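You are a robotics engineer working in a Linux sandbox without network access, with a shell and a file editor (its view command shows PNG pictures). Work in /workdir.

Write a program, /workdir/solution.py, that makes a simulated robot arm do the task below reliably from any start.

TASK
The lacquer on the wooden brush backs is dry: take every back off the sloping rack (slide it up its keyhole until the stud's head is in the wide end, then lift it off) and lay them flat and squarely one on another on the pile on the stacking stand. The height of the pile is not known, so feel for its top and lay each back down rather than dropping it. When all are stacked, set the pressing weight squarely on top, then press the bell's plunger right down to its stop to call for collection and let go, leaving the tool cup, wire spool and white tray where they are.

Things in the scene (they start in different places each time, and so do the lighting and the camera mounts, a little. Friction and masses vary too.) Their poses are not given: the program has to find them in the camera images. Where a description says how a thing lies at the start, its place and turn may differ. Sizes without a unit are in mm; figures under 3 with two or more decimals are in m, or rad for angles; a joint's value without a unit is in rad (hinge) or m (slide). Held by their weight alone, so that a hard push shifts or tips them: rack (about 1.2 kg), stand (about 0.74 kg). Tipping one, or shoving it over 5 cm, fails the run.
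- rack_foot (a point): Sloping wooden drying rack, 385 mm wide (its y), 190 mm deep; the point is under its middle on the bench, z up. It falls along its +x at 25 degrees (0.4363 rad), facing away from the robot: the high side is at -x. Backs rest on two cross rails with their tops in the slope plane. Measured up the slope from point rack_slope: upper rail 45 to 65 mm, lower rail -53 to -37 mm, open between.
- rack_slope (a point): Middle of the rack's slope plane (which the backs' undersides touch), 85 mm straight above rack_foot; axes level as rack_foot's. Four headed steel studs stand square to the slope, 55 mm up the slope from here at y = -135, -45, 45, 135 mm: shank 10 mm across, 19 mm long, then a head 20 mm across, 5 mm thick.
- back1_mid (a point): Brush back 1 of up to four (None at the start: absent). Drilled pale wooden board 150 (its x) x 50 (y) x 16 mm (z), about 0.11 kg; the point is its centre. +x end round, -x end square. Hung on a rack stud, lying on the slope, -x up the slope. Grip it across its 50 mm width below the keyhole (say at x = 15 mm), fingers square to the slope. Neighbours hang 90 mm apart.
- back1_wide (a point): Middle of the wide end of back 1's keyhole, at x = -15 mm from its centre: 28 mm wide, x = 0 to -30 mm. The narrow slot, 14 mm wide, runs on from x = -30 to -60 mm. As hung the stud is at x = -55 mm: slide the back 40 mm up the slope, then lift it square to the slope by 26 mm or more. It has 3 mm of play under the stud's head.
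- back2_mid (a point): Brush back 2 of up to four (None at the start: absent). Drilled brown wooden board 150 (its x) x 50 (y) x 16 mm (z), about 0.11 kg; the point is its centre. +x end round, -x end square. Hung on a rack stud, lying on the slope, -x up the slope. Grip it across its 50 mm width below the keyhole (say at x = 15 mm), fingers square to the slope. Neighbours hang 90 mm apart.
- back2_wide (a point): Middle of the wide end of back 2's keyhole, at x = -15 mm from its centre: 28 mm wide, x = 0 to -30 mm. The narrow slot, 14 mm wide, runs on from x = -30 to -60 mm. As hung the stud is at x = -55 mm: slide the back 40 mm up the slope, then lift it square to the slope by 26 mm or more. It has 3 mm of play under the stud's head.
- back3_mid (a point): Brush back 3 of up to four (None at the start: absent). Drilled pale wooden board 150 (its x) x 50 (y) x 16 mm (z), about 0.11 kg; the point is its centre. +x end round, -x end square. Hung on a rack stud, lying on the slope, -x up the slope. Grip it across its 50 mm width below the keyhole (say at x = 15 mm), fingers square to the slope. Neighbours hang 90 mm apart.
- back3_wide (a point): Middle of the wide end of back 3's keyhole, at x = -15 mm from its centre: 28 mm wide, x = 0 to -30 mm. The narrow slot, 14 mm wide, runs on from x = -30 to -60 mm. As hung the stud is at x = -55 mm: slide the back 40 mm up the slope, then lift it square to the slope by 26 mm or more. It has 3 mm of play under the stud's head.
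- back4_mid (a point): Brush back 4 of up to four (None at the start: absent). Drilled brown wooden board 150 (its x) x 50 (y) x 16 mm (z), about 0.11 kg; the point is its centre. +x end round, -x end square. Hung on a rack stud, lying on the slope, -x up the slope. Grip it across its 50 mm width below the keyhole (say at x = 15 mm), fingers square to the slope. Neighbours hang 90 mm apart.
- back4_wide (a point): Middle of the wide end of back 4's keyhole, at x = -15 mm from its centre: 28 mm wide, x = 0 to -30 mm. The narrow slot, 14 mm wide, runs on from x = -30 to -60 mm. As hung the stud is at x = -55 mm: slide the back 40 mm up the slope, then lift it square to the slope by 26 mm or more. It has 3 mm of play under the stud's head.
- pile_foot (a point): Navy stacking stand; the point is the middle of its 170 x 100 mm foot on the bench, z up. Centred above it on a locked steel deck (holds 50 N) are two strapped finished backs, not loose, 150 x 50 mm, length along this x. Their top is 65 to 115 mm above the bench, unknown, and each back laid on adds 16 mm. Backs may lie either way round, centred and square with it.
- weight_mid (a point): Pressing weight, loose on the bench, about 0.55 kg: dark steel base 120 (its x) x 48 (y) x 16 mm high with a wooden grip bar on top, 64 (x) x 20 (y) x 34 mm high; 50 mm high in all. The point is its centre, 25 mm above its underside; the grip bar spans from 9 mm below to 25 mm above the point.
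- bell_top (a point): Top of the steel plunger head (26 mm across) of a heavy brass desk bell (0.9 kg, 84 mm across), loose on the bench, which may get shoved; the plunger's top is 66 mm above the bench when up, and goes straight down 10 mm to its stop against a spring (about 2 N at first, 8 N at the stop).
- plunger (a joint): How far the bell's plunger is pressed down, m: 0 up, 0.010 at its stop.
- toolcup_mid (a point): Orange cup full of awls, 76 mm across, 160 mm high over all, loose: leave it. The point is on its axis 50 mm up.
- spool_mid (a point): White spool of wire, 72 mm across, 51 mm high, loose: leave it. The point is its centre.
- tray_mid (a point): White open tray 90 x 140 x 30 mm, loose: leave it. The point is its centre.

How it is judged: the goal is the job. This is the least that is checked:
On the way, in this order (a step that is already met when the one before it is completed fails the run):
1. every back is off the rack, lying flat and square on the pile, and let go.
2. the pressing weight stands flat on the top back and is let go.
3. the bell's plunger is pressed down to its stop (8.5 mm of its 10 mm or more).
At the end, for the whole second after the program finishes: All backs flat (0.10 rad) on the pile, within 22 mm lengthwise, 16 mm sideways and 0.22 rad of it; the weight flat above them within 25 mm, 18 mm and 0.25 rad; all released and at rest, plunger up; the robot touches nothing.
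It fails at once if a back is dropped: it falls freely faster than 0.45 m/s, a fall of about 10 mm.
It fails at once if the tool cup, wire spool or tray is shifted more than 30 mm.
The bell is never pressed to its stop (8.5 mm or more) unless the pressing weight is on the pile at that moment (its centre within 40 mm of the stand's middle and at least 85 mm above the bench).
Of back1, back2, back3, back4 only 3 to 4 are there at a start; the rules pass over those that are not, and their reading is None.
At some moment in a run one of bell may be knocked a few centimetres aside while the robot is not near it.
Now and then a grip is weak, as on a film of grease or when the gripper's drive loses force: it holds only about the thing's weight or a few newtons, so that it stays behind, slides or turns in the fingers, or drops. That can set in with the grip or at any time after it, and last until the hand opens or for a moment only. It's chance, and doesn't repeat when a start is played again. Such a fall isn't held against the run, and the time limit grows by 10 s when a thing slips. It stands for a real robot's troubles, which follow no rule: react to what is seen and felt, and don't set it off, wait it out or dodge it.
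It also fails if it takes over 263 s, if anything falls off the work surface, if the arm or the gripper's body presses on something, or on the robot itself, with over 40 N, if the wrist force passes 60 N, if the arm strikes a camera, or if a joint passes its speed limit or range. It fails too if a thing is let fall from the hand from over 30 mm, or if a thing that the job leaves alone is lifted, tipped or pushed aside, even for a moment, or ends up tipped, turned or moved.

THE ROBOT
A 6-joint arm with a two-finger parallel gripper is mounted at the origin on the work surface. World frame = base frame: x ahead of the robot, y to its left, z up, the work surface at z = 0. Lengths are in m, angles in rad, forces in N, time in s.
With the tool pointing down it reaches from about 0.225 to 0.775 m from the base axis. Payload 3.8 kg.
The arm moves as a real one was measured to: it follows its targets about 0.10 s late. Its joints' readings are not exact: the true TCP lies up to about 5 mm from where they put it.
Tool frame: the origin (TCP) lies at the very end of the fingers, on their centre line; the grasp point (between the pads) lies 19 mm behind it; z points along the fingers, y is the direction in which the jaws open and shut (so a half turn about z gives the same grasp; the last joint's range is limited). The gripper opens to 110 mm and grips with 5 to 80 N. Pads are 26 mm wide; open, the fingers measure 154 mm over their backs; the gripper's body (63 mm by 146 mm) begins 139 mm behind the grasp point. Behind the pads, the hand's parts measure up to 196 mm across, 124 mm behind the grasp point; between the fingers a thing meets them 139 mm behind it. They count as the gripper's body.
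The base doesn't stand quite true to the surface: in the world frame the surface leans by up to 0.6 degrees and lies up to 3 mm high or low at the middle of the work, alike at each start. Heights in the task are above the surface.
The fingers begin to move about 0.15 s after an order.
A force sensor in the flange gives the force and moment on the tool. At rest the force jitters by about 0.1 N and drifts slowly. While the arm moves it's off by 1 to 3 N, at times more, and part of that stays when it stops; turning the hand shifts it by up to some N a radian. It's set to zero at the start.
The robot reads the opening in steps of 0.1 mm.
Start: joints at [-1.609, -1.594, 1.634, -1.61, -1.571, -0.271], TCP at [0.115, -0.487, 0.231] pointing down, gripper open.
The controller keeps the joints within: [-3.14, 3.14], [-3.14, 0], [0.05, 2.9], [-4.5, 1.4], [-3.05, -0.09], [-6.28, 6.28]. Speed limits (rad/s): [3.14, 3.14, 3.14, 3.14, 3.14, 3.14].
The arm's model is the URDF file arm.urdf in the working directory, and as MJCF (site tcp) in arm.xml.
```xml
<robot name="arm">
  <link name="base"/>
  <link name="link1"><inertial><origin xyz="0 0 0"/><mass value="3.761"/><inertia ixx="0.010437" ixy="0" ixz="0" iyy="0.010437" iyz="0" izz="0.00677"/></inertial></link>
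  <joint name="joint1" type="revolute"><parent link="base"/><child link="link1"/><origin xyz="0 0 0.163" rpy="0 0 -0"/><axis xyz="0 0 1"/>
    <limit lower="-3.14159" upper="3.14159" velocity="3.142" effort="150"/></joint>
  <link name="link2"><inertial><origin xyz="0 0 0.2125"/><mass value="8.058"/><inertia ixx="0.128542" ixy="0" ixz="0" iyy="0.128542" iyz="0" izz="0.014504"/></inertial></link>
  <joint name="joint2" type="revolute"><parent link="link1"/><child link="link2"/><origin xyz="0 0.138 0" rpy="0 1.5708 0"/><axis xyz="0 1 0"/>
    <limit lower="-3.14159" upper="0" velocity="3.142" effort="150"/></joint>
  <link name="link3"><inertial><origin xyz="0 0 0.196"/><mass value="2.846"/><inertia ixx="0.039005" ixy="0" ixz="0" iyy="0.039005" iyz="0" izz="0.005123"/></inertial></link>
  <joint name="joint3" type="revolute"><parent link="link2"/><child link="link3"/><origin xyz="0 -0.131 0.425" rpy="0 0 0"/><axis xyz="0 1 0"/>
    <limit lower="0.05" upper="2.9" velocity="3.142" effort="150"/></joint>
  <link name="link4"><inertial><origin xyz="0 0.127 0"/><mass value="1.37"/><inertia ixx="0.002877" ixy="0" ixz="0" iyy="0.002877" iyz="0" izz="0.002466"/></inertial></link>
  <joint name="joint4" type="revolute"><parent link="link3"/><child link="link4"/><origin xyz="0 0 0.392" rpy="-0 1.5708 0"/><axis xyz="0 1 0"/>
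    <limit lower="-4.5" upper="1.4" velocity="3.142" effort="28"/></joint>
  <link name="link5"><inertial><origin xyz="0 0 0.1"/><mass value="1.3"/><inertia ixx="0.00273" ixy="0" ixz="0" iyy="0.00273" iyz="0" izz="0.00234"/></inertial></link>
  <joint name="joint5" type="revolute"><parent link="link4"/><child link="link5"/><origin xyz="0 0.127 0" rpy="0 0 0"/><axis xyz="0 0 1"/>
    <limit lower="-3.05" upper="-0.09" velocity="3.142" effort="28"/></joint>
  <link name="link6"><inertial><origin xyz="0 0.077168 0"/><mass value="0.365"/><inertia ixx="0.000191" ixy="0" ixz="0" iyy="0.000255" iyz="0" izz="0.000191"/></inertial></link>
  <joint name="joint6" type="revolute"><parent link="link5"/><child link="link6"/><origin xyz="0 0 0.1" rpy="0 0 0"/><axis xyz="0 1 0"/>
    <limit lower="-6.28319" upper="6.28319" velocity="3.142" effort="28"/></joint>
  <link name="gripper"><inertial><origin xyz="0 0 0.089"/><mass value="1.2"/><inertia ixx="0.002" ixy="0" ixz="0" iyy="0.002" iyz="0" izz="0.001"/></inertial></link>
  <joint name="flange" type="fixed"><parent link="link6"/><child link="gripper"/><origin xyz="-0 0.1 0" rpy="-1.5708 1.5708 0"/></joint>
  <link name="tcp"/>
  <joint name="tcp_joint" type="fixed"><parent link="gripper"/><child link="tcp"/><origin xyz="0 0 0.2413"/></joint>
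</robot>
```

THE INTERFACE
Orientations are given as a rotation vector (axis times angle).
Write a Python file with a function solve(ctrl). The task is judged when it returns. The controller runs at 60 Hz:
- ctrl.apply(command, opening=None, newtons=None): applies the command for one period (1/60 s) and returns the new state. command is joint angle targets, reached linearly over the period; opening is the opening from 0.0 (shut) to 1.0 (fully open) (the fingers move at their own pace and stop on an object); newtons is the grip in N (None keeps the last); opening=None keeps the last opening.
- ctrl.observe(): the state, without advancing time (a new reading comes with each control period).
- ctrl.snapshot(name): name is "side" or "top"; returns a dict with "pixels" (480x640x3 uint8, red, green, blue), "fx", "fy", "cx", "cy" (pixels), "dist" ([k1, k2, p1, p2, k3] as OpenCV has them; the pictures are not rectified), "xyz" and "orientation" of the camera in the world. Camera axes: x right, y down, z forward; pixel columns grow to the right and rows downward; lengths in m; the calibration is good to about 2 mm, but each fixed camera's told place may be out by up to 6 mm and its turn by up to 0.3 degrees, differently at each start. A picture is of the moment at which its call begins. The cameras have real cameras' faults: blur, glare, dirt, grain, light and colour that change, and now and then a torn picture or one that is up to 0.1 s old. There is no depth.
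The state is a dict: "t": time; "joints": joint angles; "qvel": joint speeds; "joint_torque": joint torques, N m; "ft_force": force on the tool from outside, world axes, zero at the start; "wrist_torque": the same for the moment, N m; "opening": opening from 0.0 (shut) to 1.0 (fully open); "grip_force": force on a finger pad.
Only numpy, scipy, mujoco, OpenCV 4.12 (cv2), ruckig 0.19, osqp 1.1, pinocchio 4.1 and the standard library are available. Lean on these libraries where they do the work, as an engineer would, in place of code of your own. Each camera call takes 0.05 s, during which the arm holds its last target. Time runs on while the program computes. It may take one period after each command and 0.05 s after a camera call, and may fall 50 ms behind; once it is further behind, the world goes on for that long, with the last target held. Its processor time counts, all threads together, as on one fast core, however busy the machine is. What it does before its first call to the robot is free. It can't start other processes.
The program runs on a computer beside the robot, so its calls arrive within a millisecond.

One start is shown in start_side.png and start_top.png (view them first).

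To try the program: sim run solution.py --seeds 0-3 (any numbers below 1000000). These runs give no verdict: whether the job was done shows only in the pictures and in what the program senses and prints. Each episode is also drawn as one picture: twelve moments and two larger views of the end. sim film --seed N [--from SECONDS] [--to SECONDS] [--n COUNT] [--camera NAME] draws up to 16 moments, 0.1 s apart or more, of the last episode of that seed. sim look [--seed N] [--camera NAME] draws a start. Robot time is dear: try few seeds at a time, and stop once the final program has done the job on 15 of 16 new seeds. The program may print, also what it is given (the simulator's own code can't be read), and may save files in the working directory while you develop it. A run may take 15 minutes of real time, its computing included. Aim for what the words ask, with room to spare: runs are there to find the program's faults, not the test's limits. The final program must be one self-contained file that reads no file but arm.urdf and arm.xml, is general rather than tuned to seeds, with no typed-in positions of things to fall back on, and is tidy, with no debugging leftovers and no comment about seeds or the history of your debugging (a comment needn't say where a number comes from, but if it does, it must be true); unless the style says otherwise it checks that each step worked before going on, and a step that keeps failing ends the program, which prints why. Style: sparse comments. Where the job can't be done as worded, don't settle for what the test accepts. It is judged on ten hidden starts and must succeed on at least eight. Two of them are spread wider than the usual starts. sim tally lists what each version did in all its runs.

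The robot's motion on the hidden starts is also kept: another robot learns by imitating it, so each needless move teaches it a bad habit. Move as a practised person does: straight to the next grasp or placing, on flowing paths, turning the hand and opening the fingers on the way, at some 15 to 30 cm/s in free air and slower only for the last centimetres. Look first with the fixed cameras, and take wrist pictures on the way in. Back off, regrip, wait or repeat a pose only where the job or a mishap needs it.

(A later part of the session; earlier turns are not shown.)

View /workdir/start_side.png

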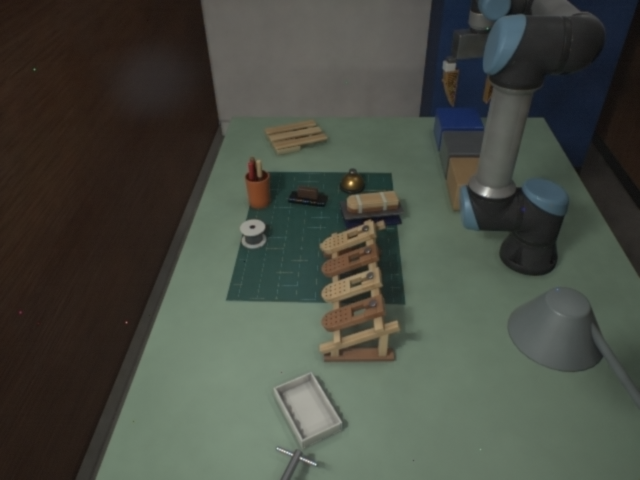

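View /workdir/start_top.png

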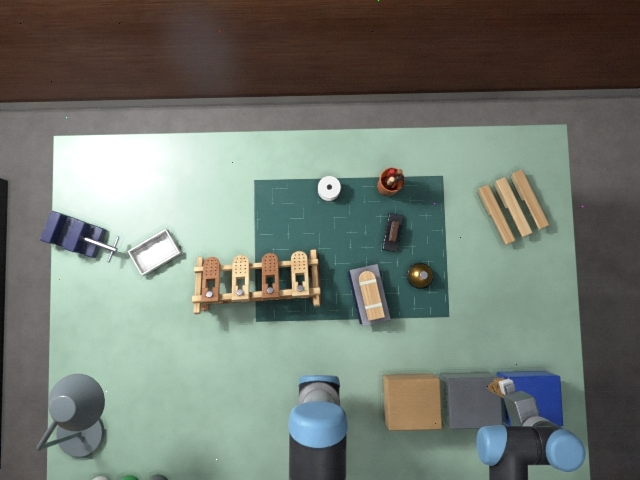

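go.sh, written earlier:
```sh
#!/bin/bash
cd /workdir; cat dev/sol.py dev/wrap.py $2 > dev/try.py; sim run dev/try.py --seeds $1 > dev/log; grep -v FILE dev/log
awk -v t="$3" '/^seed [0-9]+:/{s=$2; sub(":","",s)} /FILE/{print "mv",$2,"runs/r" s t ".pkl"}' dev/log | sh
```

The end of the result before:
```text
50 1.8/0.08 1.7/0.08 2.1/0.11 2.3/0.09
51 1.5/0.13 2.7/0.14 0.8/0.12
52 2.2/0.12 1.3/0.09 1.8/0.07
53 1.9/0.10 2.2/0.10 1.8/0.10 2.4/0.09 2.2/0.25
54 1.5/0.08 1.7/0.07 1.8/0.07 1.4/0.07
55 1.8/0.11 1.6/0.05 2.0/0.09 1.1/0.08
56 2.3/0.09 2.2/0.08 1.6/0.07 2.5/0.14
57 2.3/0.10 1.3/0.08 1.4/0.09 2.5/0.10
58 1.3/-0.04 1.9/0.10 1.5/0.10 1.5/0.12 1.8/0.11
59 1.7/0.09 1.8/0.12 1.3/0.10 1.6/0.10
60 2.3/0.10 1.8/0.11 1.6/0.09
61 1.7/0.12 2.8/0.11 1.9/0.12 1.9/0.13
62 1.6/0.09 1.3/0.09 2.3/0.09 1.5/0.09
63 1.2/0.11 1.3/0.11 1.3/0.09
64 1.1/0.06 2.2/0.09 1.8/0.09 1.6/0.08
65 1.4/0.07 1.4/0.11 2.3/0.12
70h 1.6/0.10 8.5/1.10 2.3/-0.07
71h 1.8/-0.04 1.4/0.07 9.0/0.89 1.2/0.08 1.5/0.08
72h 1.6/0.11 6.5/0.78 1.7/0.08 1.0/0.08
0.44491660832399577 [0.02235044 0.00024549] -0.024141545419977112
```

```bash
cd /workdir; PYTHONPATH=dev python3 - <<'E'
from ed import Ed
e=Ed()
e.span("    def move(self","    def press(",'''    def move(self, *legs, hooked=0):
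        """Flow along (pose, speed) legs. True on arriving, False if stopped by a touch.

        During the first `hooked` legs a slight pull on the fingers counts as a touch too.
        """
        for resumed in (False, True):
            pace, steady = 0.0, 0
            for period, (T, done) in enumerate(self.path(legs, 0.35)):
                step = T[:3, 3] - self.target[:3, 3]
                speed = np.linalg.norm(step) / DT
                pace = max(0.93 * pace, speed)
                steady = steady + 1 if speed < 1.2 * SLOW and step[2] < 0 else 0
                self.tick(T)
                self.check_hold(step)
                self.zero = self.reading("ft_force", 10, 8)
                course = unit((T - self.actual())[:3, 3])
                if not resumed and period < 18 and course[2] > 0:
                    continue  # the force of the contact being left is still fading
                # A weak grip yields to a light touch, which the far less noisy moment confirms.
                landed = (self.held and steady > 18 and self.change("ft_force", 3)[2] > 1.4
                          and np.linalg.norm(self.change("wrist_torque", 2)) > 0.06)
                snagged = done < hooked and self.change("ft_force", 2) @ T[:3, 2] > 4.5
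                if landed or snagged:
                    self.halt()
                    print("   soft t=%.2f" % self.states[-1]["t"], bool(snagged), (self.reading("ft_force") - self.zero).round(1))  # DEV
                    return False
                load = self.load * max(course[2], 0)
                if -self.change("ft_force", 1) @ course > 3.5 + 35 * pace + load:
                    break
            else:
                return True
            # Unlike sensor noise, a touch still presses at rest, or comes again.
            self.halt()
            print("   jolt t=%.2f pace %.3f" % (self.states[-1]["t"], pace), (self.reading("ft_force") - self.zero).round(1))  # DEV
            if (self.zero - self.reading("ft_force")) @ course > 2.5 + load:
                break
            legs, hooked = legs[done:], hooked - done
        return False

    def check_hold(self, step):
        if self.held and self.gap() < self.held - 0.007:
            for share in np.linspace(1, 0, 10):
                self.tick(moved(self.target, share * step))
            raise Mishap("it slipped out of the fingers")

''')
e.span("        return held, [(centred, SLOW), (slid","    def pick_up",'''        lifts = ((0.008, 0.04), (0.02, 0.11), (0.038, 0.11))
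        return held, [(centred, SLOW), (slid, 0.08)] + [(moved(slid, z * seat[:3, 2]), v) for z, v in lifts]

''')
e.span("    def lay(","    def put_back",'''    def lay(self, held, legs, height, hooked=0):
        """Lift the thing in the hand along `legs`, carry it over and let go once the pile bears it.

        Returns its pose on the pile's top and the height at which that was felt.
        """
        arm, scene = self.arm, self.scene
        top = self.aim(scene.pile_top())
        if self.pile_felt is None:
            lowest, highest = np.array(PILE_RANGE) - scene.pile[2, 3]
            stages = max(highest + 0.006, 0.018), 0.005, lowest - 0.014
        else:
            top = at_height(top, self.pile_felt + scene.laid * BACK_THICK)
            stages = 0.018, 0.003, -0.022
        start, lifted = arm.target, legs[-1][0]
        goal = least_turn(lifted, [top @ held, top @ HALF_TURN @ held])
        above, near, floor = (moved(goal, z * UP) for z in stages)
        height = max(height + held[2, 3], above[2, 3] + 0.02, lifted[2, 3])
        carry = [(arm.eased(at_height(lifted, height)), FAST), (at_height(goal, height), FAST), (above, NEAR)]
        touched = not arm.move(*legs, *carry, (near, SLOW), (floor, CREEP), hooked=hooked)
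        while np.linalg.norm((arm.target - goal)[:2, 3]) > 0.003:
            if distance(arm.target, start) < distance(lifted, start):
                self.put_back(start, held)
                raise Mishap("it caught as it was lifted")
            height += 0.03
            if height > 0.32:
                raise Failure("the way to the pile is blocked")
            carry = [(at_height(T, height), NEAR) for T in (arm.target, goal)]
            touched = not arm.move(*carry, (near, SLOW), (floor, CREEP))
        if (arm.target - goal)[2, 3] > 0.005:
            # Met early: it may have turned in the fingers, so press it flat.
            arm.press(moved(goal, 0.002 * UP), CREEP, 12.0)
            if (arm.reading("ft_force") - arm.zero)[2] < 1.0:
                touched = not arm.move((floor, CREEP))
        print("   lay err %.1f" % ((arm.target - goal)[2, 3] * 1e3), touched)  # DEV
        arm.release(arm.held + 0.024)
        if not touched:
            raise Mishap("the top of the pile was not felt")
        return relative(top, goal) @ np.linalg.inv(held), (top + arm.target - goal)[2, 3]

''')
e.span("            laid, felt = self.lay(*self.pick_up","        self.check_laid(BACK",'''            laid, _ = self.lay(*self.pick_up(back, height), OVER_CUP + 0.07 * abs(back[2, 0]))
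        else:
            held, legs = self.unhook(back, slot, height)
            laid, felt = self.lay(held, legs, OVER_RACK, hooked=len(legs) - 1)
            self.note_height(felt)
''')
e.rep("self.check_laid(BACK, scene.pile_top() @ laid)","self.check_laid(BACK, laid)")
e.span("    def check_laid","        print(\"   laid",'''    def check_laid(self, shape, laid):
        """The jaws fix all but its lengthwise place, and that the side camera sees past the hand."""
        self.views = self.scene.look()
        screens = self.scene.screens() + self.arm.boxes()
        places = [self.scene.pile_top() @ pose(x) @ laid for x in np.arange(-3, 4) * 0.007]
        scores = [best_fit(shape, [T], self.views[1:], SIDEWAYS, screens)[0] for T in places]
''')
e.span("    def find_rack","    def find_pile",'''    def find_rack(self, views):
        top, side = views
        guesses = candidates(FULL_RACK, top, 0, 0.095, np.arange(-0.72, 0.73, 0.06), 2)
        _, self.rack = best_fit(FULL_RACK, guesses, [top], PLANAR)
        shift = best_shift(FULL_RACK, self.rack, side)
        side.centre += shift
        self.slots = [slot for slot in range(4) if likeness(BACK, self.hung(slot), views) > PLAINLY_SEEN]
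        self.total, shape = len(self.slots), rack_shape(self.slots)
        if self.total < 3:
            raise Mishap("cannot make out the rack with three or four backs")
        # Each camera is off by some mm: settle between them and shift both to agree on the rack.
        fits = [fit(shape, self.rack, [view], PLANAR, reaches=(1.5, 1, 1)) for view in views]
        middle = SLOPE_FRAME[:3, 3]
        pixels = [view.project(transform(T, middle)) for view, T in zip(views, fits)]
        side.centre -= shift
        by_top, by_side = (view.locate(pixel, middle[2]) for view, pixel in zip(views, pixels))
        x, y, _ = by_top + (by_side - by_top) * [0.55, 0.35, 0]
        self.rack = pose(x, y, 0, 0.7 * heading(fits[0]) + 0.3 * heading(fits[1]))
        for name, view, pixel in zip(self.shifts, views, pixels):
            shift = pixel - view.project(transform(self.rack, middle))
            view.centre += shift
            self.shifts[name] = self.shifts[name] + shift

''')
e.rep('''    def tint(self''','''    def locate(self, pixel, height):
        ray = self.axes @ np.r_[(pixel - self.centre) / self.focal, 1]
        return self.eye + ray * (height - self.eye[2]) / ray[2]

    def tint(self''')
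e.span("        spots = candidates(PILE","        _, T = best_fit(PILE, spots",'''        beside_rack = outside((self.rack, 0.11, 0.21))
        spots = candidates(PILE, top, 0.09, -0.012, np.arange(-1.5, 1.6, 0.1), 3, beside_rack)
''')
e.span("            guesses += [self.pile_top() @ pose(x, y)","        score, self.weight",'''            guesses += [self.pile_top() @ pose(*p) for p in patch((-0.015, 0, 0.015), (-0.01, 0, 0.01), 0)]
''')
e.rep("        score, self.weight = best_fit(WEIGHT","        score, T = best_fit(WEIGHT");e.rep('score, self.weight[:3, 3].round(3))','score, T[:3, 3].round(3))')
e.rep('''standing upright")
''','''standing upright")
        self.weight = T
''')
e.rep("def find_bell(self, views, screens=()):","def find_bell(self, views, screens=(), least=PLAINLY_SEEN):");e.rep("if score < PLAINLY_SEEN or","if score < least or")
e.rep("if not self.find_bell(views):","if not self.find_bell(views, least=SEEN):")
e.rep("scene.find_bell(self.views, arm.boxes())","scene.find_bell(self.views, arm.boxes(), SURELY_SEEN)");e.rep("scene.find_bell(self.views, arm.boxes() + weight)","scene.find_bell(self.views, arm.boxes() + weight, SURELY_SEEN)")
e.rep("SEEN, PLAINLY_SEEN = 0.2, 0.26  # least likeness that counts as seeing a thing","SEEN, PLAINLY_SEEN, SURELY_SEEN = 0.2, 0.26, 0.34  # grades of likeness")
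e.rep('''        return np.all(np.abs(E[:3, 3]) < (0.014, 0.009, 0.007))''','''        return np.all(np.abs(E[:3, 3]) < (0.014, 0.01, 0.007))''')
e.span("    def find_strays","        # Backs not on the pile",'''    def find_strays(self, views, arm_boxes):
        """Account for every back after a mishap: on the pile, on its stud or fallen."""
        shape, yaws = rack_shape(self.slots), heading(self.rack) + np.linspace(-0.2, 0.2, 9)
        guesses = candidates(shape, views[0], 0, 0.095, yaws, 1, within(self.rack, 0.06))
        _, self.rack = best_fit(shape, [self.rack] + guesses, views, PLANAR, arm_boxes)
        screens = self.screens() + arm_boxes
        seats = [self.hung(slot) @ pose(x) for slot in range(4) if slot not in self.slots
                 for x in np.arange(-0.048, 0.001, 0.012)]
        score, T = best_fit(BACK, seats, views, PLANAR, screens)
        # Flat on the rails is likelier than any other pose that fits as well.
        found = [(score + 0.04, T)] + self.fallen(views, screens)
        print("   found", [(round(float(s), 2), *T[:3, 3].round(3).tolist(), T[:3, 2].round(2).tolist()) for s, T in found])  # DEV
        strays, evidence = [], []
        for score, T in sorted(found, key=lambda pair: -pair[0]):
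            if score > PLAINLY_SEEN and all(np.linalg.norm((T - other)[:2, 3]) > 0.08 for other in strays):
                strays.append(T)
                evidence.append(min(score - SURELY_SEEN, 0.08))
        evidence += [-0.12] * self.total
''')
e.rep('''            elif intrusion(transform(T, BACK.points), screens).mean() < 0.002:
                found.append((score, T))
''','''            elif intrusion(transform(T, BACK.points), screens).mean() < 0.002:
                found.append((score - 0.3 * (1 - T[2, 2]), T))  # a steep fit is often just a rail
''')
e.rep('''        allowed = outside(*[(self.hung(slot), 0.03, 0.015) for slot in self.slots], (self.pile, 0.03, 0.025))
''','''        allowed = outside((self.pile, 0.03, 0.025), *[(self.hung(slot), 0.04, 0.02) for slot in self.slots])
''')
e.span("        holds = [hold_on_back(x, lean)","        print(\"   pick",'''        places = product(GRIP_X + np.arange(-5, 4) * 0.013, np.linspace(-0.6, 0.6, 5))
        tools = [nearest_grasp(DOWN, back @ hold_on_back(x, lean)) for x, lean in places]
        held = min((relative(back, tool) for tool in tools), key=awkwardness)
''')
e.rep("least_turn(arm.target, [back @ held, back @ held @ HALF_TURN])","nearest_grasp(arm.target, back @ held)")
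e.rep('''        grasp = scene.weight @ pose(z=0.026) @ DOWN
        grasp = least_turn(arm.target, [grasp, grasp @ HALF_TURN])
''','''        grasp = nearest_grasp(arm.target, scene.weight @ pose(z=0.026) @ DOWN)
''')
e.rep('''def hold_on_back''','''def nearest_grasp(start, tool):
    return least_turn(start, [tool, tool @ HALF_TURN])


def hold_on_back''')
e.rep("        self.pile_sure = False\n","        self.pile_sure = False  # touch and cameras agree on it\n")
e.save()
E
grep -v '# DEV' dev/sol.py > solution.py; awk 'length>112{print FNR": "length}' solution.py; wc -l solution.py; python3 -m pyflakes solution.py 2>&1 | head -3
dev/go.sh 70-72 dev/hook2.py h | grep -v 'learn\|laid \[\|printed\|drawn\|^    bell\|soft.*False'
```

```text
308: 114
763: 114
975: 114
1021: 113
1101: 116
1179 solution.py
seed 70: ran (60.56 s, 2.61 s of it while the program computed)
  peaks (forces smoothed over 0.04 s; joint_speed as a share of its limit): {'wrist_N': 15.21, 'joint_speed': 0.57}
    weight 0.34 [ 0.508 -0.265  0.   ]
       jolt t=5.57 pace 0.020 [ 0.8 -0.1  2.5]
       lay err -1.0 True
    Back 1 of 3 is on the pile
       HOOK slide 12
       soft t=16.77 True [-0.3  0.5 -2.1]
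    Mishap: it caught as it was lifted
       t=17.9 [0.574 0.291 0.101]
       found [(0.52, 0.598, 0.299, 0.085, [0.42, 0.07, 0.91])]
       tops {0: 0.46, 1: 0.56, 2: 0.4}
       square? [-1.6 -0.3  0. ] 0.012
       lay err -0.2 True
    Back 2 of 3 is on the pile
       lay err 0.1 True
    Back 3 of 3 is on the pile
       HOOK weight 30
    Mishap: it slipped out of the fingers
       t=41.7 [ 0.517 -0.205  0.206]
    weight 0.37 [ 0.502 -0.273  0.   ]
       square? [ -30.7 -168.3 -127. ] 0.898
    Mishap: it slipped out of the fingers
       t=46.8 [ 0.501 -0.278  0.181]
    weight 0.34 [ 0.501 -0.279  0.   ]
       square? [ -32.4 -174.3 -127. ] 0.87
       lay err -0.1 True
    The weight is on the pile
       bell depth 12.5 spring 6.0
    The bell has been rung
seed 71: ran (59.14 s, 2.14 s of it while the program computed)
  peaks (forces smoothed over 0.04 s; joint_speed as a share of its limit): {'wrist_N': 15.39, 'joint_speed': 0.44}
    weight 0.45 [ 0.609 -0.37   0.   ]
       jolt t=5.00 pace 0.020 [0.9 0.3 3.7]
       lay err -0.7 True
    Back 1 of 4 is on the pile
       HOOK slide 8
       soft t=14.50 True [-0.2  0.2 -2.2]
       jolt t=15.52 pace 0.017 [ 0.5 -0.6  2.9]
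    Mishap: it caught as it was lifted
       t=15.5 [0.435 0.209 0.103]
       found [(0.49, 0.461, 0.211, 0.085, [0.42, 0.02, 0.91])]
       tops {0: 0.34, 1: 0.33, 2: 0.33}
       square? [-0.4 -0.9  0. ] -0.007
       lay err -0.1 True
    Back 2 of 4 is on the pile
       lay err 0.1 True
    Back 3 of 4 is on the pile
       lay err 0.0 True
    Back 4 of 4 is on the pile
       HOOK weight 8
    Mishap: it slipped out of the fingers
       t=45.4 [ 0.607 -0.368  0.204]
    weight 0.45 [ 0.608 -0.369  0.   ]
       square? [ 237.4 -239.8 -159.9] 0.891
       lay err -1.6 True
    The weight is on the pile
       bell depth 12.9 spring 6.4
    The bell has been rung
seed 72: ran (59.6 s, 2.33 s of it while the program computed)
  peaks (forces smoothed over 0.04 s; joint_speed as a share of its limit): {'wrist_N': 16.1, 'joint_speed': 0.47}
    weight 0.34 [ 0.534 -0.269  0.   ]
       jolt t=5.01 pace 0.020 [0.6 0.5 3.2]
       jolt t=10.04 pace 0.010 [ 0.3 -0.2  0.8]
       jolt t=10.43 pace 0.007 [-0.6  0.1  1.5]
       lay err -2.5 True
    Back 1 of 4 is on the pile
       HOOK slide 6
       soft t=14.69 True [-0.9  0.  -2.8]
    Mishap: it caught as it was lifted
       t=15.9 [0.461 0.188 0.1  ]
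       found [(0.54, 0.487, 0.184, 0.085, [0.42, -0.06, 0.91])]
       tops {0: 0.33, 1: 0.47, 2: 0.34}
       square? [-1.6 -1.2  0. ] -0.011
       lay err 0.1 True
    Back 2 of 4 is on the pile
       lay err -0.1 True
    Back 3 of 4 is on the pile
       lay err -0.2 True
    Back 4 of 4 is on the pile
       HOOK weight 30
    Mishap: it slipped out of the fingers
       t=45.7 [ 0.504 -0.221  0.228]
    weight 0.36 [ 0.55 -0.28  0.  ]
       square? [ 143.2 -154.2 -166.3] 0.945
       lay err 1.8 True
    The weight is on the pile
       bell depth 12.6 spring 6.0
    The bell has been rung
3 run
```

```bash
cd /workdir; cat > dev/feas.py <<'E'
import sys,io,contextlib;sys.path.insert(0,'dev')
from sol import *
from common import load
S=load(0)['state']
class A:
    def observe(s): return S
    def apply(s,q,o=None,n=None): return dict(S,joints=q.copy())
for x in (.40,.66,.69,.72):
  for y in (.05,.25,.31):
    o=[]
    for yaw in (-.3,0,.3):
        job=Job(A());sc=job.scene;arm=job.arm;sc.rack=pose(x,y,0,yaw);sc.pile=pose(x-.05,y-.35,.11,-yaw);sc.slots=[0,1,2,3];sc.total=4;mn=[9]
        def move(*legs,hooked=0):
            for i,(T,_) in enumerate(arm.path(legs,.35)):
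                if i%6==0: arm.tick(T);mn[0]=min(mn[0],arm.joints[2])
            arm.tick(T)
            return legs[-1][1]>.021
        def grip(w,*a): arm.held=w;return arm.target
        arm.move=move;arm.grip=grip;job.check_laid=lambda *a:0;job.note_height=lambda f:0;job.learn=lambda *a:0
        try:
            with contextlib.redirect_stdout(io.StringIO()):
                for i in range(4): job.stack_back()
            o.append('%.2f'%mn[0])
        except Failure as e: o.append(f'FAIL{i} {e}')
    print(x,y,o)
E
python3 dev/feas.py; sed -n 1,60p solution.py; sed -n '/def shift/,/def move/p;/def press/,/def take_stock/p' solution.py; awk 'length>112' solution.py; grep -o '^ *def [a-z_]*' solution.py | sort | uniq -d
```

```text
0.4 0.05 ['1.41', '1.46', '1.42']
0.4 0.25 ['1.19', '1.18', '1.32']
0.4 0.31 ['1.08', '1.04', '1.26']
0.66 0.05 ['0.64', '0.58', '0.57']
0.66 0.25 ['0.62', '0.55', '0.56']
0.66 0.31 ['0.43', '0.57', '0.56']
0.69 0.05 ['0.56', '0.56', '0.55']
0.69 0.25 ['0.45', '0.52', '0.56']
0.69 0.31 ['FAIL3 [0.739 0.428 0.176] is out of reach', '0.47', '0.57']
0.72 0.05 ['0.53', '0.56', '0.53']
0.72 0.25 ['FAIL3 [0.77  0.368 0.175] is out of reach', '0.50', '0.56']
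0.72 0.31 ['FAIL3 [0.766 0.408 0.183] is out of reach', 'FAIL3 [0.73  0.434 0.178] is out of reach', '0.54']
"""Stack the brush backs from the keyhole rack, set the weight on them and ring the bell.

Things are found by fitting edge models to both fixed cameras. What error is left is
taken up by touch. Poses are 4x4 matrices; units are m, rad, N and s.
"""
from functools import lru_cache
from itertools import product

import cv2
import mujoco
import numpy as np
from scipy.spatial.transform import Rotation

cv2.setNumThreads(1)

SLOPE = 0.4363
STUD_Y = (-0.135, -0.045, 0.045, 0.135)
STUD_X = -0.055
WIDE_X = -0.015
LOWER_RAIL_X = 0.045
BACK_WIDTH, BACK_THICK = 0.050, 0.016
BAR_WIDTH, WEIGHT_HEIGHT = 0.020, 0.050
BELL_HEIGHT, BELL_TRAVEL = 0.066, 0.010
PILE_RANGE = (0.065, 0.115)
STROKE = 0.110
DT = 1 / 60

FAST, NEAR, SLOW, CREEP = 0.28, 0.14, 0.03, 0.01
TURN_SPEED, JOINT_SPEED = 1.3, 2.4
GRIP_X, TIP_Z = 0.009, 0.0035  # fingertips on a back: near its balance point, above its underside
OVER_RACK, OVER_CUP = 0.165, 0.18
BACK_OPEN, BAR_OPEN, PINCH = 0.074, 0.048, 0.004
TRIES = 5
BENCH_LEAN = -0.006  # rise of the bench per metre of y, measured by touch
UP = np.array([0.0, 0.0, 1.0])

# Hues are weights on a View's channels; the sum is positive on the colour meant.
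WOOD, YELLOW, ORANGE, DARK = (0, 8, 0), (0, -12, 17), (0, 8, -12), (-4, -4, -8)
ALL_ROUND = np.arange(0, 2 * np.pi, 0.13)
SEEN, PLAINLY_SEEN, SURELY_SEEN = 0.2, 0.26, 0.34  # grades of likeness


class Failure(Exception):
    """The job cannot go on."""


class Mishap(Exception):
    """A step went wrong and can be tried again after a fresh look."""


# ---------------------------------------------------------------- geometry

def pose(x=0.0, y=0.0, z=0.0, yaw=0.0, pitch=0.0, roll=0.0):
    T = np.eye(4)
    T[:3, :3] = Rotation.from_euler("ZYX", [yaw, pitch, roll]).as_matrix()
    T[:3, 3] = x, y, z
    return T


def moved(T, shift, turn=None):
    def shift(self, *legs):
        """A short move away from a contact, with no watch kept on the force."""
        for T, _ in self.path(legs, 0.2):
            self.tick(T)

    def change(self, key, count):
        return self.reading(key, count) - self.reading(key, 10, 8)

    def move(self, *legs, hooked=0):
    def press(self, T, speed, newtons):
        """Go down towards T until the hand bears down this hard. Whether it came to that."""
        for step, _ in self.path([(T, speed)], 0.15):
            if (self.reading("ft_force", 2) - self.zero)[2] > newtons:
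                self.halt()
                return True
            self.tick(step)
        return False

    def grip(self, width, newtons, load):
        """Close on a thing. Returns the tool pose centred on it, judged by the first finger to touch."""
        self.newtons = 10.0
        centred, rest = None, None
        start = self.target
        for period in range(round(1.5 / DT)):
            self.width = max(self.width - 0.07 * DT, width - 0.012)
            self.tick()
            gap = self.gap()
            if gap < width - 0.007 or (gap < width + 0.003 and self.states[-1]["grip_force"] > 5):
                break
            moment = self.states[-1]["wrist_torque"] @ start[:3, 0]
            if period < 8:
                rest = self.reading("wrist_torque", 4) @ start[:3, 0]
            elif centred is None and abs(moment - rest) > 0.06:
                off = max(gap - width + 0.001, 0) / 2
                centred = start @ pose(y=np.sign(rest - moment) * off)
                if off > 0.0035:
                    self.width = max(self.width, width + 0.002)
                    self.shift((centred, 2 * SLOW))
        self.width, self.newtons = width - 0.012, newtons
        self.wait(0.1)
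        if abs(self.gap() - width) > 0.006:
            raise Mishap(f"the fingers closed to {self.gap() * 1000:.0f} mm")
        self.held, self.load = width, load
        return start if centred is None else centred

    def release(self, width):
        self.held, self.load, self.width = None, 0.0, width
        self.wait(0.22)


# ---------------------------------------------------------------- the job

def nearest_grasp(start, tool):
    return least_turn(start, [tool, tool @ HALF_TURN])


def hold_on_back(x, lean):
    """The tool's pose on a back, leaning about the jaws' axis, with no pad below its underside."""
    return pose(x, 0, TIP_Z + 0.011 * abs(np.sin(lean)), pitch=lean) @ DOWN


class Job:
    def __init__(self, ctrl):
        self.arm = Arm(ctrl)
        self.scene = Scene(ctrl)
        self.bias = np.zeros(3)  # where the arm feels things, less where the cameras see them
        self.doubt = np.diag([0.004, 0.005, 0.003]) ** 2
        self.rail_felt = False
        self.pile_felt = None  # height of the strapped backs' top as the arm felt it
        self.pile_sure = False  # touch and cameras agree on it
        self.weight_set = False
        self.views = None  # taken where the arm now stands

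    def aim(self, T):
        return moved(T, self.bias + BENCH_LEAN * T[1, 3] * UP)

    def learn(self, direction, error, spread):
        """Kalman update of the bias from a touch that came `error` further along `direction`."""
        gain = self.doubt @ direction / (direction @ self.doubt @ direction + spread ** 2)
        self.bias = self.bias + gain * error
        self.doubt = self.doubt - np.outer(gain, direction @ self.doubt)

    def run(self):
        scene, surveyed, mishaps = self.scene, False, 0
        while True:
            try:
                lost = scene.total - scene.laid - len(scene.slots) - len(scene.strays)
                if not surveyed:
                    scene.survey()
                    surveyed = True
                elif (mishaps or lost) and not self.weight_set:
                    self.take_stock()
                if scene.laid < scene.total:
                    self.stack_back()
                    print(f"Back {scene.laid} of {scene.total} is on the pile")
                elif not self.weight_set:
                    self.set_weight()
                    print("The weight is on the pile")
                else:
                    self.ring_bell(again=mishaps > 0)
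                    print("The bell has been rung")
                    return
                mishaps = 0
            except Mishap as mishap:
                mishaps += 1
                if mishaps == TRIES:
                    raise Failure(f"{TRIES} mishaps in a row, the last: {mishap}") from mishap
                print(f"Mishap: {mishap}")

    def take_stock(self):
        across = np.linalg.norm(sample(self.image, uv + normal / 2) - sample(self.image, uv - normal / 2), axis=2)
        return ((moved(start, row[:3], row[3:6]), min(int(row[6]), len(legs) - 1)) for row in np.transpose(track))
        if not arm.move(*self.over(grasp, height, care + 0.02), (grasp @ pose(z=-care), NEAR), (grasp, 2 * SLOW)):
            swept = [points + shift for a, b in zip((0 * UP, *shifts), shifts) for shift in np.linspace(a, b, 9)]
            scene.pile = along_ray(scene.pile, scene.first_views[0], np.clip(scene.pile[2, 3] + error, *PILE_RANGE))
    def __init__
```

```bash
cd /workdir; PYTHONPATH=dev python3 - <<'E'
from ed import Ed
e=Ed()
e.rep('"""T with the hand no more upright than its reach demands."""','"""T with the hand more upright, and then drawn in, as far as the reach demands."""')
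e.rep('''np.linspace(0, 1, 6)]
''','''np.linspace(0, 1, 6)]
        options += [moved(options[-1], -share * T[:3, 3] * [1, 1, 0]) for share in (0.02, 0.04, 0.06)]
''')
e.rep('''        across = np.linalg.norm(sample(self.image, uv + normal / 2) - sample(self.image, uv - normal / 2), axis=2)
''','''        ahead, behind = sample(self.image, uv + normal / 2), sample(self.image, uv - normal / 2)
        across = np.linalg.norm(ahead - behind, axis=2)
''')
e.rep('''        return ((moved(start, row[:3], row[3:6]), min(int(row[6]), len(legs) - 1)) for row in np.transpose(track))
''','''        for row in np.transpose(track):
            yield moved(start, row[:3], row[3:6]), min(int(row[6]), len(legs) - 1)
''')
e.rep('''        if not arm.move(*self.over(grasp, height, care + 0.02), (grasp @ pose(z=-care), NEAR), (grasp, 2 * SLOW)):
''','''        legs = self.over(grasp, height, care + 0.02)
        if not arm.move(*legs, (grasp @ pose(z=-care), NEAR), (grasp, 2 * SLOW)):
''')
e.rep("[points + shift for a, b in zip((0 * UP, *shifts), shifts) for shift in np","[points + s for a, b in zip((0 * UP, *shifts), shifts) for s in np")
e.rep('''            scene.pile = along_ray(scene.pile, scene.first_views[0], np.clip(scene.pile[2, 3] + error, *PILE_RANGE))
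''','''            height = np.clip(scene.pile[2, 3] + error, *PILE_RANGE)
            scene.pile = along_ray(scene.pile, scene.first_views[0], height)
''')
e.rep('''        for period in range(round(1.5 / DT)):
            self.width = max(self.width - 0.07 * DT, width - 0.012)
''','''        for period in range(round(1.5 / DT)):
            self.width -= 0.07 * DT
''')
e.rep("if gap < width - 0.007 or (gap <","if self.width < width - 0.012 or (gap <")
e.rep("measured by touch","estimated by touch")
e.rep("def reading(self, key, count=3, age=0)","def reading(self, key, count=3, age=0)")
e.rep("def pose(x=0.0, y=0.0, z=0.0, yaw=0.0, pitch=0.0, roll=0.0):","def pose(x=0.0, y=0.0, z=0.0, yaw=0.0, pitch=0.0):");e.rep('"ZYX", [yaw, pitch, roll]','"ZY", [yaw, pitch]')
e.save()
E
python3 dev/feas.py | tail -4; grep -v '# DEV' dev/sol.py > solution.py; grep -n 'print' solution.py; sim run solution.py --seeds 1000-1015 | grep -v 'printed\|drawn\|Back [123] of 4\|Back [12] of 3'; python3 dev/ends.py 1000 1015
```

View /workdir/dev/z1.png

```text
0.69 0.31 ['0.35', '0.56', '0.57']
0.72 0.05 ['0.53', '0.56', '0.53']
0.72 0.25 ['0.37', '0.52', '0.56']
0.72 0.31 ['FAIL3 [0.745 0.42  0.159] is out of reach', '0.39', '0.58']
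909:                    print(f"Back {scene.laid} of {scene.total} is on the pile")
912:                    print("The weight is on the pile")
915:                    print("The bell has been rung")
922:                print(f"Mishap: {mishap}")
1099:            print("The pile is one back short")
1184:        print(f"Stopped: {failure}")
seed 1000: ran (53.45 s, 1.87 s of it while the program computed)
  peaks (forces smoothed over 0.04 s; joint_speed as a share of its limit): {'wrist_N': 14.22, 'joint_speed': 0.46}
    Mishap: it slipped out of the fingers
    Back 4 of 4 is on the pile
    The weight is on the pile
    The bell has been rung
seed 1001: ran (62.28 s, 19.18 s of it while the program computed)
  peaks (forces smoothed over 0.04 s; joint_speed as a share of its limit): {'wrist_N': 7.19, 'joint_speed': 0.34}
    The pile is one back short
    Mishap: it slipped out of the fingers
    Mishap: it slipped out of the fingers
    Mishap: it slipped out of the fingers
    Mishap: it slipped out of the fingers
    Stopped: 5 mishaps in a row, the last: it slipped out of the fingers
seed 1002: ran (47.33 s, 0.87 s of it while the program computed)
  peaks (forces smoothed over 0.04 s; joint_speed as a share of its limit): {'wrist_N': 14.73, 'joint_speed': 0.42}
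    Back 4 of 4 is on the pile
    The weight is on the pile
    The bell has been rung
seed 1003: ran (53.31 s, 1.97 s of it while the program computed)
  peaks (forces smoothed over 0.04 s; joint_speed as a share of its limit): {'wrist_N': 34.44, 'joint_speed': 0.4}
    Back 4 of 4 is on the pile
    Mishap: the fingers met something on the way in
    Mishap: the fingers met something on the way in
    Mishap: the fingers met something on the way in
    Mishap: the fingers met something on the way in
    Stopped: 5 mishaps in a row, the last: the fingers met something on the way in
seed 1004: ran (46.96 s, 0.84 s of it while the program computed)
  peaks (forces smoothed over 0.04 s; joint_speed as a share of its limit): {'wrist_N': 18.41, 'joint_speed': 0.34}
    Back 4 of 4 is on the pile
    The weight is on the pile
    The bell has been rung
seed 1005: ran (53.66 s, 2.31 s of it while the program computed)
  peaks (forces smoothed over 0.04 s; joint_speed as a share of its limit): {'wrist_N': 13.6, 'joint_speed': 0.38}
    Mishap: it slipped out of the fingers
    Back 4 of 4 is on the pile
    The weight is on the pile
    The bell has been rung
seed 1006: ran (37.63 s, 0.78 s of it while the program computed)
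  peaks (forces smoothed over 0.04 s; joint_speed as a share of its limit): {'wrist_N': 14.36, 'joint_speed': 0.31}
    Back 3 of 3 is on the pile
    The weight is on the pile
    The bell has been rung
seed 1007: ran (46.64 s, 0.81 s of it while the program computed)
  peaks (forces smoothed over 0.04 s; joint_speed as a share of its limit): {'wrist_N': 17.67, 'joint_speed': 0.48}
    Back 4 of 4 is on the pile
    The weight is on the pile
    The bell has been rung
seed 1008: ran (48.87 s, 2.12 s of it while the program computed)
  peaks (forces smoothed over 0.04 s; joint_speed as a share of its limit): {'wrist_N': 15.99, 'joint_speed': 0.6}
    Mishap: it caught as it was lifted
    Back 3 of 3 is on the pile
    The weight is on the pile
    The bell has been rung
seed 1009: ran (40.2 s, 0.75 s of it while the program computed)
  peaks (forces smoothed over 0.04 s; joint_speed as a share of its limit): {'wrist_N': 14.77, 'joint_speed': 0.38}
    Back 3 of 3 is on the pile
    The weight is on the pile
    The bell has been rung
seed 1010: ran (44.85 s, 0.78 s of it while the program computed)
  peaks (forces smoothed over 0.04 s; joint_speed as a share of its limit): {'wrist_N': 15.75, 'joint_speed': 0.57}
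    Back 3 of 3 is on the pile
    The weight is on the pile
    Mishap: the plunger's spring and stop were not felt
    The bell has been rung
seed 1011: ran (38.63 s, 0.79 s of it while the program computed)
  peaks (forces smoothed over 0.04 s; joint_speed as a share of its limit): {'wrist_N': 16.43, 'joint_speed': 0.47}
    Back 3 of 3 is on the pile
    The weight is on the pile
    The bell has been rung
seed 1012: ran (43.71 s, 0.78 s of it while the program computed)
  peaks (forces smoothed over 0.04 s; joint_speed as a share of its limit): {'wrist_N': 17.01, 'joint_speed': 0.49}
    Back 3 of 3 is on the pile
    The weight is on the pile
    Mishap: the plunger's spring and stop were not felt
    The bell has been rung
seed 1013: ran (45.61 s, 0.84 s of it while the program computed)
  peaks (forces smoothed over 0.04 s; joint_speed as a share of its limit): {'wrist_N': 18.19, 'joint_speed': 0.41}
    Back 4 of 4 is on the pile
    The weight is on the pile
    The bell has been rung
seed 1014: ran (45.82 s, 0.82 s of it while the program computed)
  peaks (forces smoothed over 0.04 s; joint_speed as a share of its limit): {'wrist_N': 18.14, 'joint_speed': 0.31}
    Back 4 of 4 is on the pile
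    The weight is on the pile
    The bell has been rung
seed 1015: ran (43.79 s, 0.76 s of it while the program computed)
  peaks (forces smoothed over 0.04 s; joint_speed as a share of its limit): {'wrist_N': 17.65, 'joint_speed': 0.48}
    Back 3 of 3 is on the pile
    The weight is on the pile
    Mishap: the plunger's spring and stop were not felt
    The bell has been rung
16 run
```

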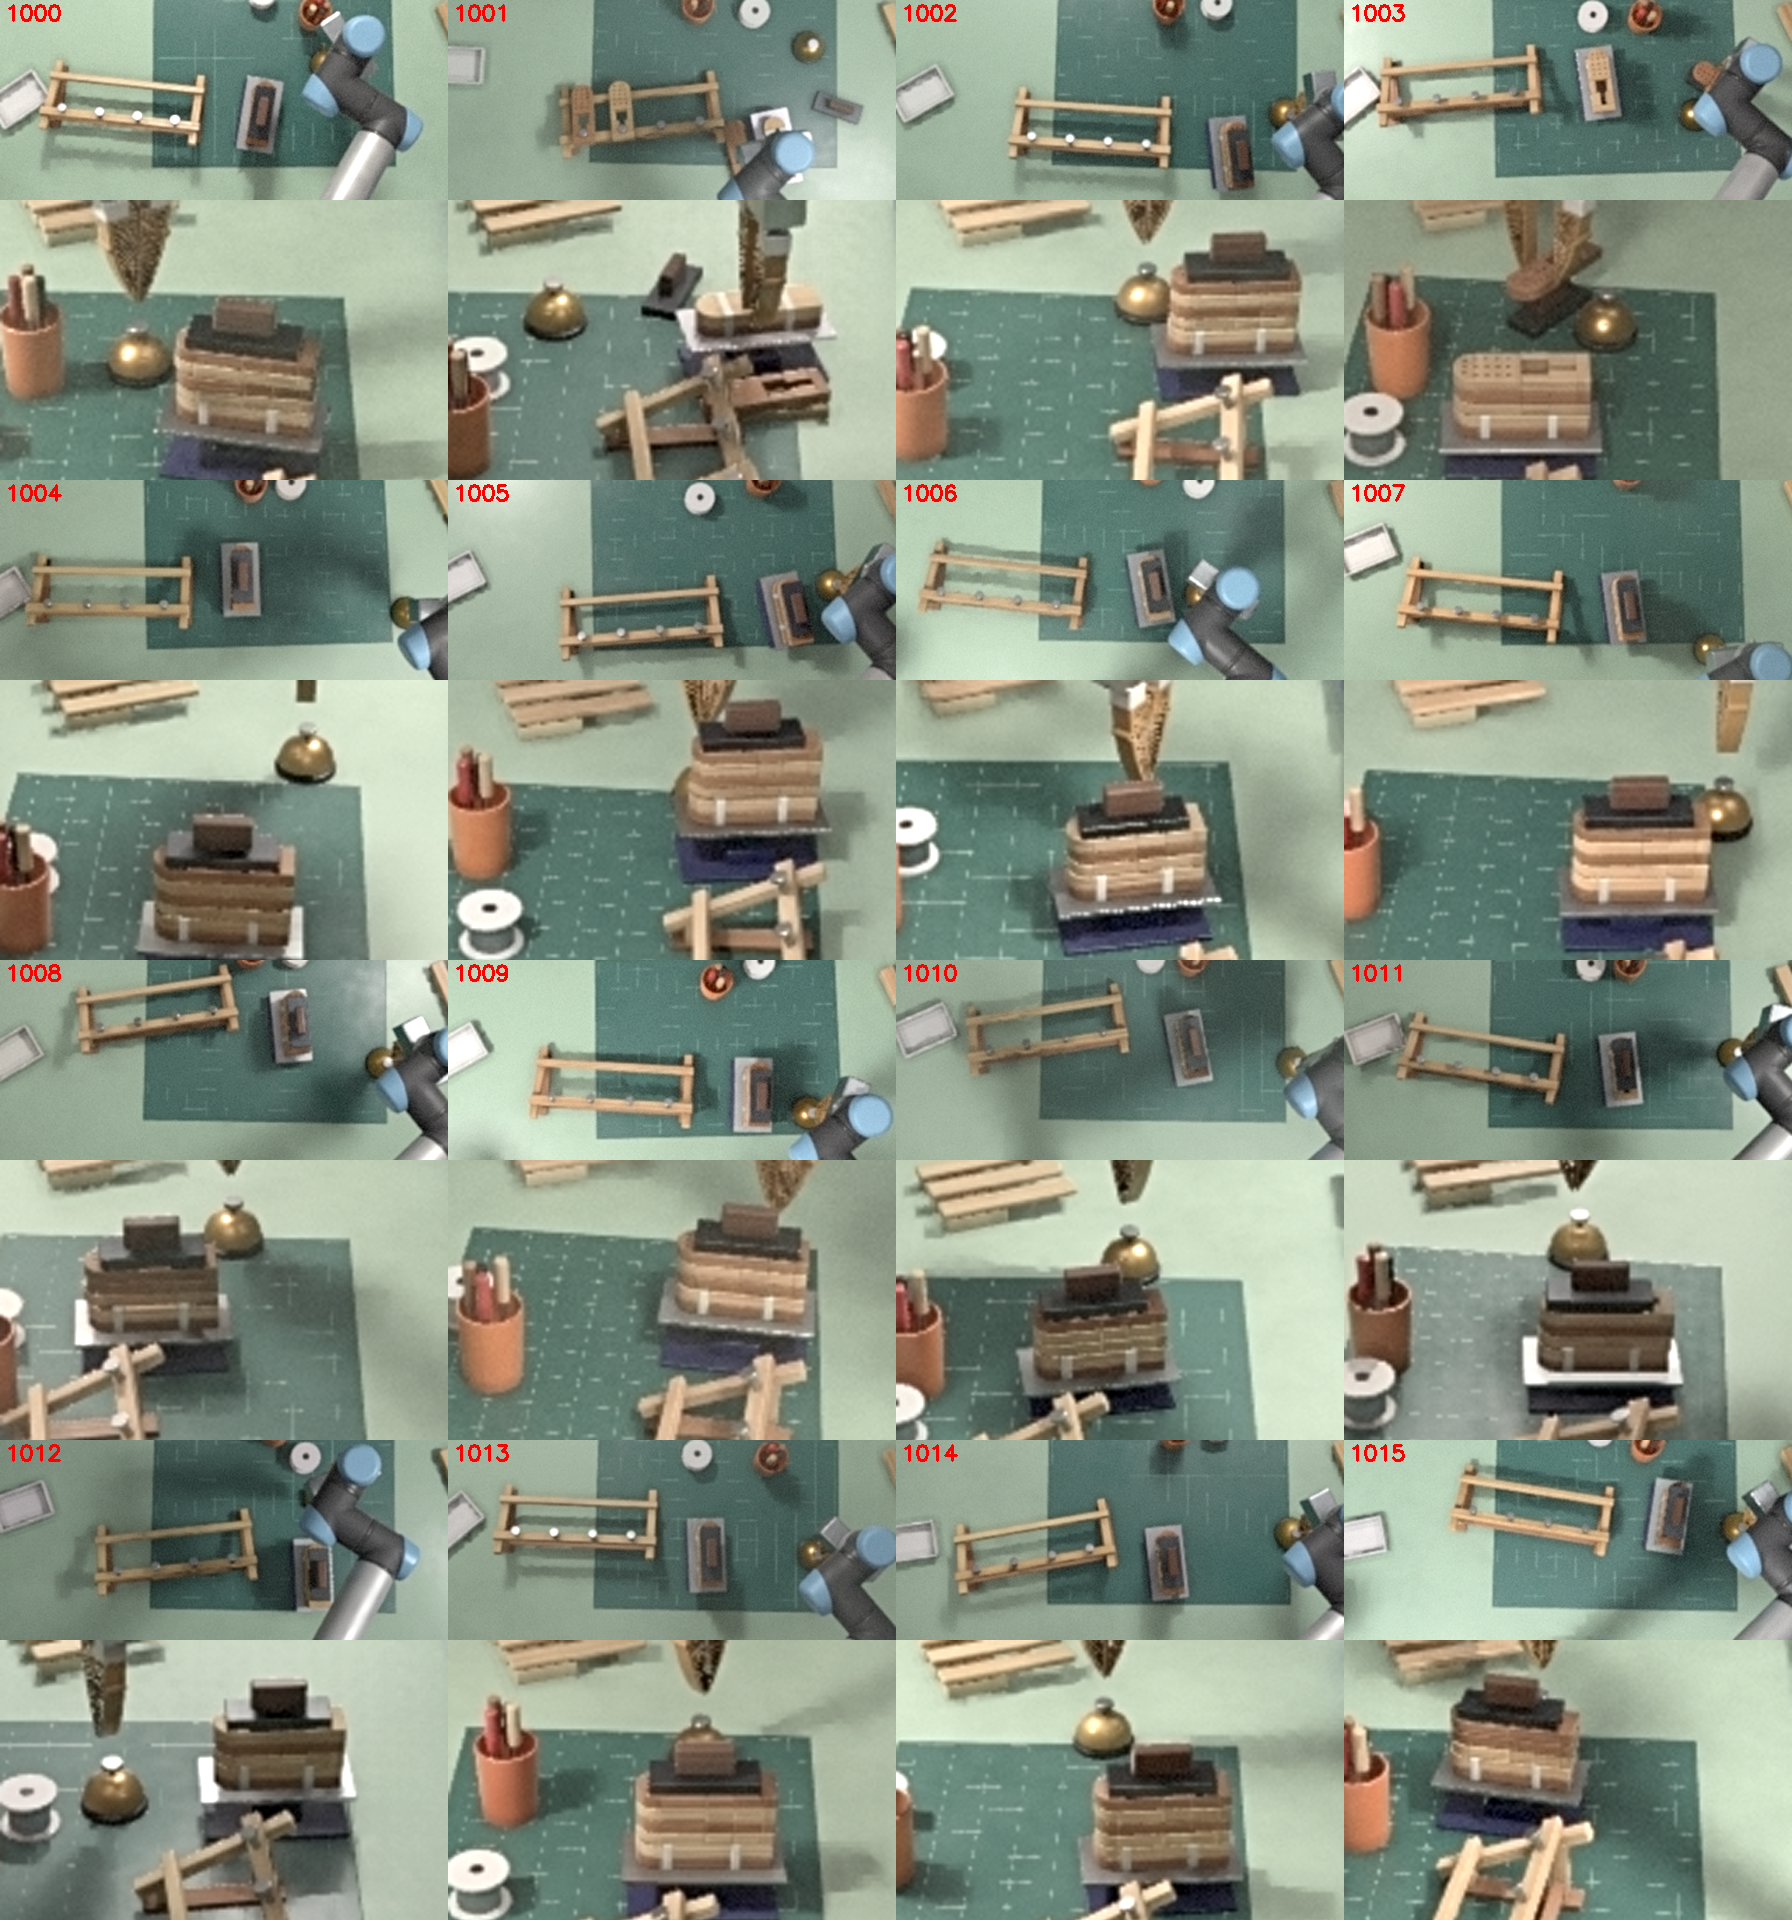

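```bash
cd /workdir; sim film --seed 1001 --from 8 --to 20 --n 12 --camera side; sim film --seed 1010 --from 31 --to 44.5 --n 12 --camera top; sim run dev/grab.py --seeds 1001 | awk '/FILE/{print "mv",$2,"data/s1001.pkl"}' | sh; cat > dev/one.py <<'E'
from all import *
from lk import crop
ds[1001]=load(1001);sc,o=survey(1001);print(o,sc.rack[:2,3],sc.pile[:3,3],heading(sc.pile),likeness(PILE,sc.pile,sc.first_views),sc.shifts)
ims=[]
for c,v,cr in (('top',sc.first_views[0],(190,380,220,480)),('side',sc.first_views[1],(150,340,250,450))):
    im=np.mean([x['pixels'] for x in ds[1001][c][:3]],0);k=4
    im=cv2.resize(np.clip(im*235/np.percentile(im,98),0,255).astype(np.uint8)[:,:,::-1],None,fx=k,fy=k,interpolation=cv2.INTER_CUBIC)
    for sh,T in ((rack_shape(sc.slots),sc.rack),(PILE,sc.pile)):
        for u,w in (v.project(transform(T,sh.points[v.visible(sh,T,[])]))+.5)*k: cv2.circle(im,(round(u),round(w)),1,(255,0,255),-1)
    ims.append(im[cr[0]*k:cr[1]*k,cr[2]*k:cr[3]*k])
cv2.imwrite('dev/z1.png',np.hstack(ims))
E
python3 dev/one.py; ls -t pics | head -3
```

View /workdir/dev/z1.png

```text
picture: /workdir/pics/part_1_1001.png
picture: /workdir/pics/part_2_1010.png
weight 0.30 [ 0.502 -0.433  0.   ] bell 0.50 [ 0.613 -0.345  0.   ] 1.0  [0.48514084 0.06240863] [ 0.4111118  -0.2345748   0.10662304] -2.916373374891195 0.2547798105932997 {'top': array([0.93989796, 1.01653479]), 'side': array([-0.929071  ,  1.25753616])}
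part_2_1010.png
part_1_1001.png
film_93_1015.png
```

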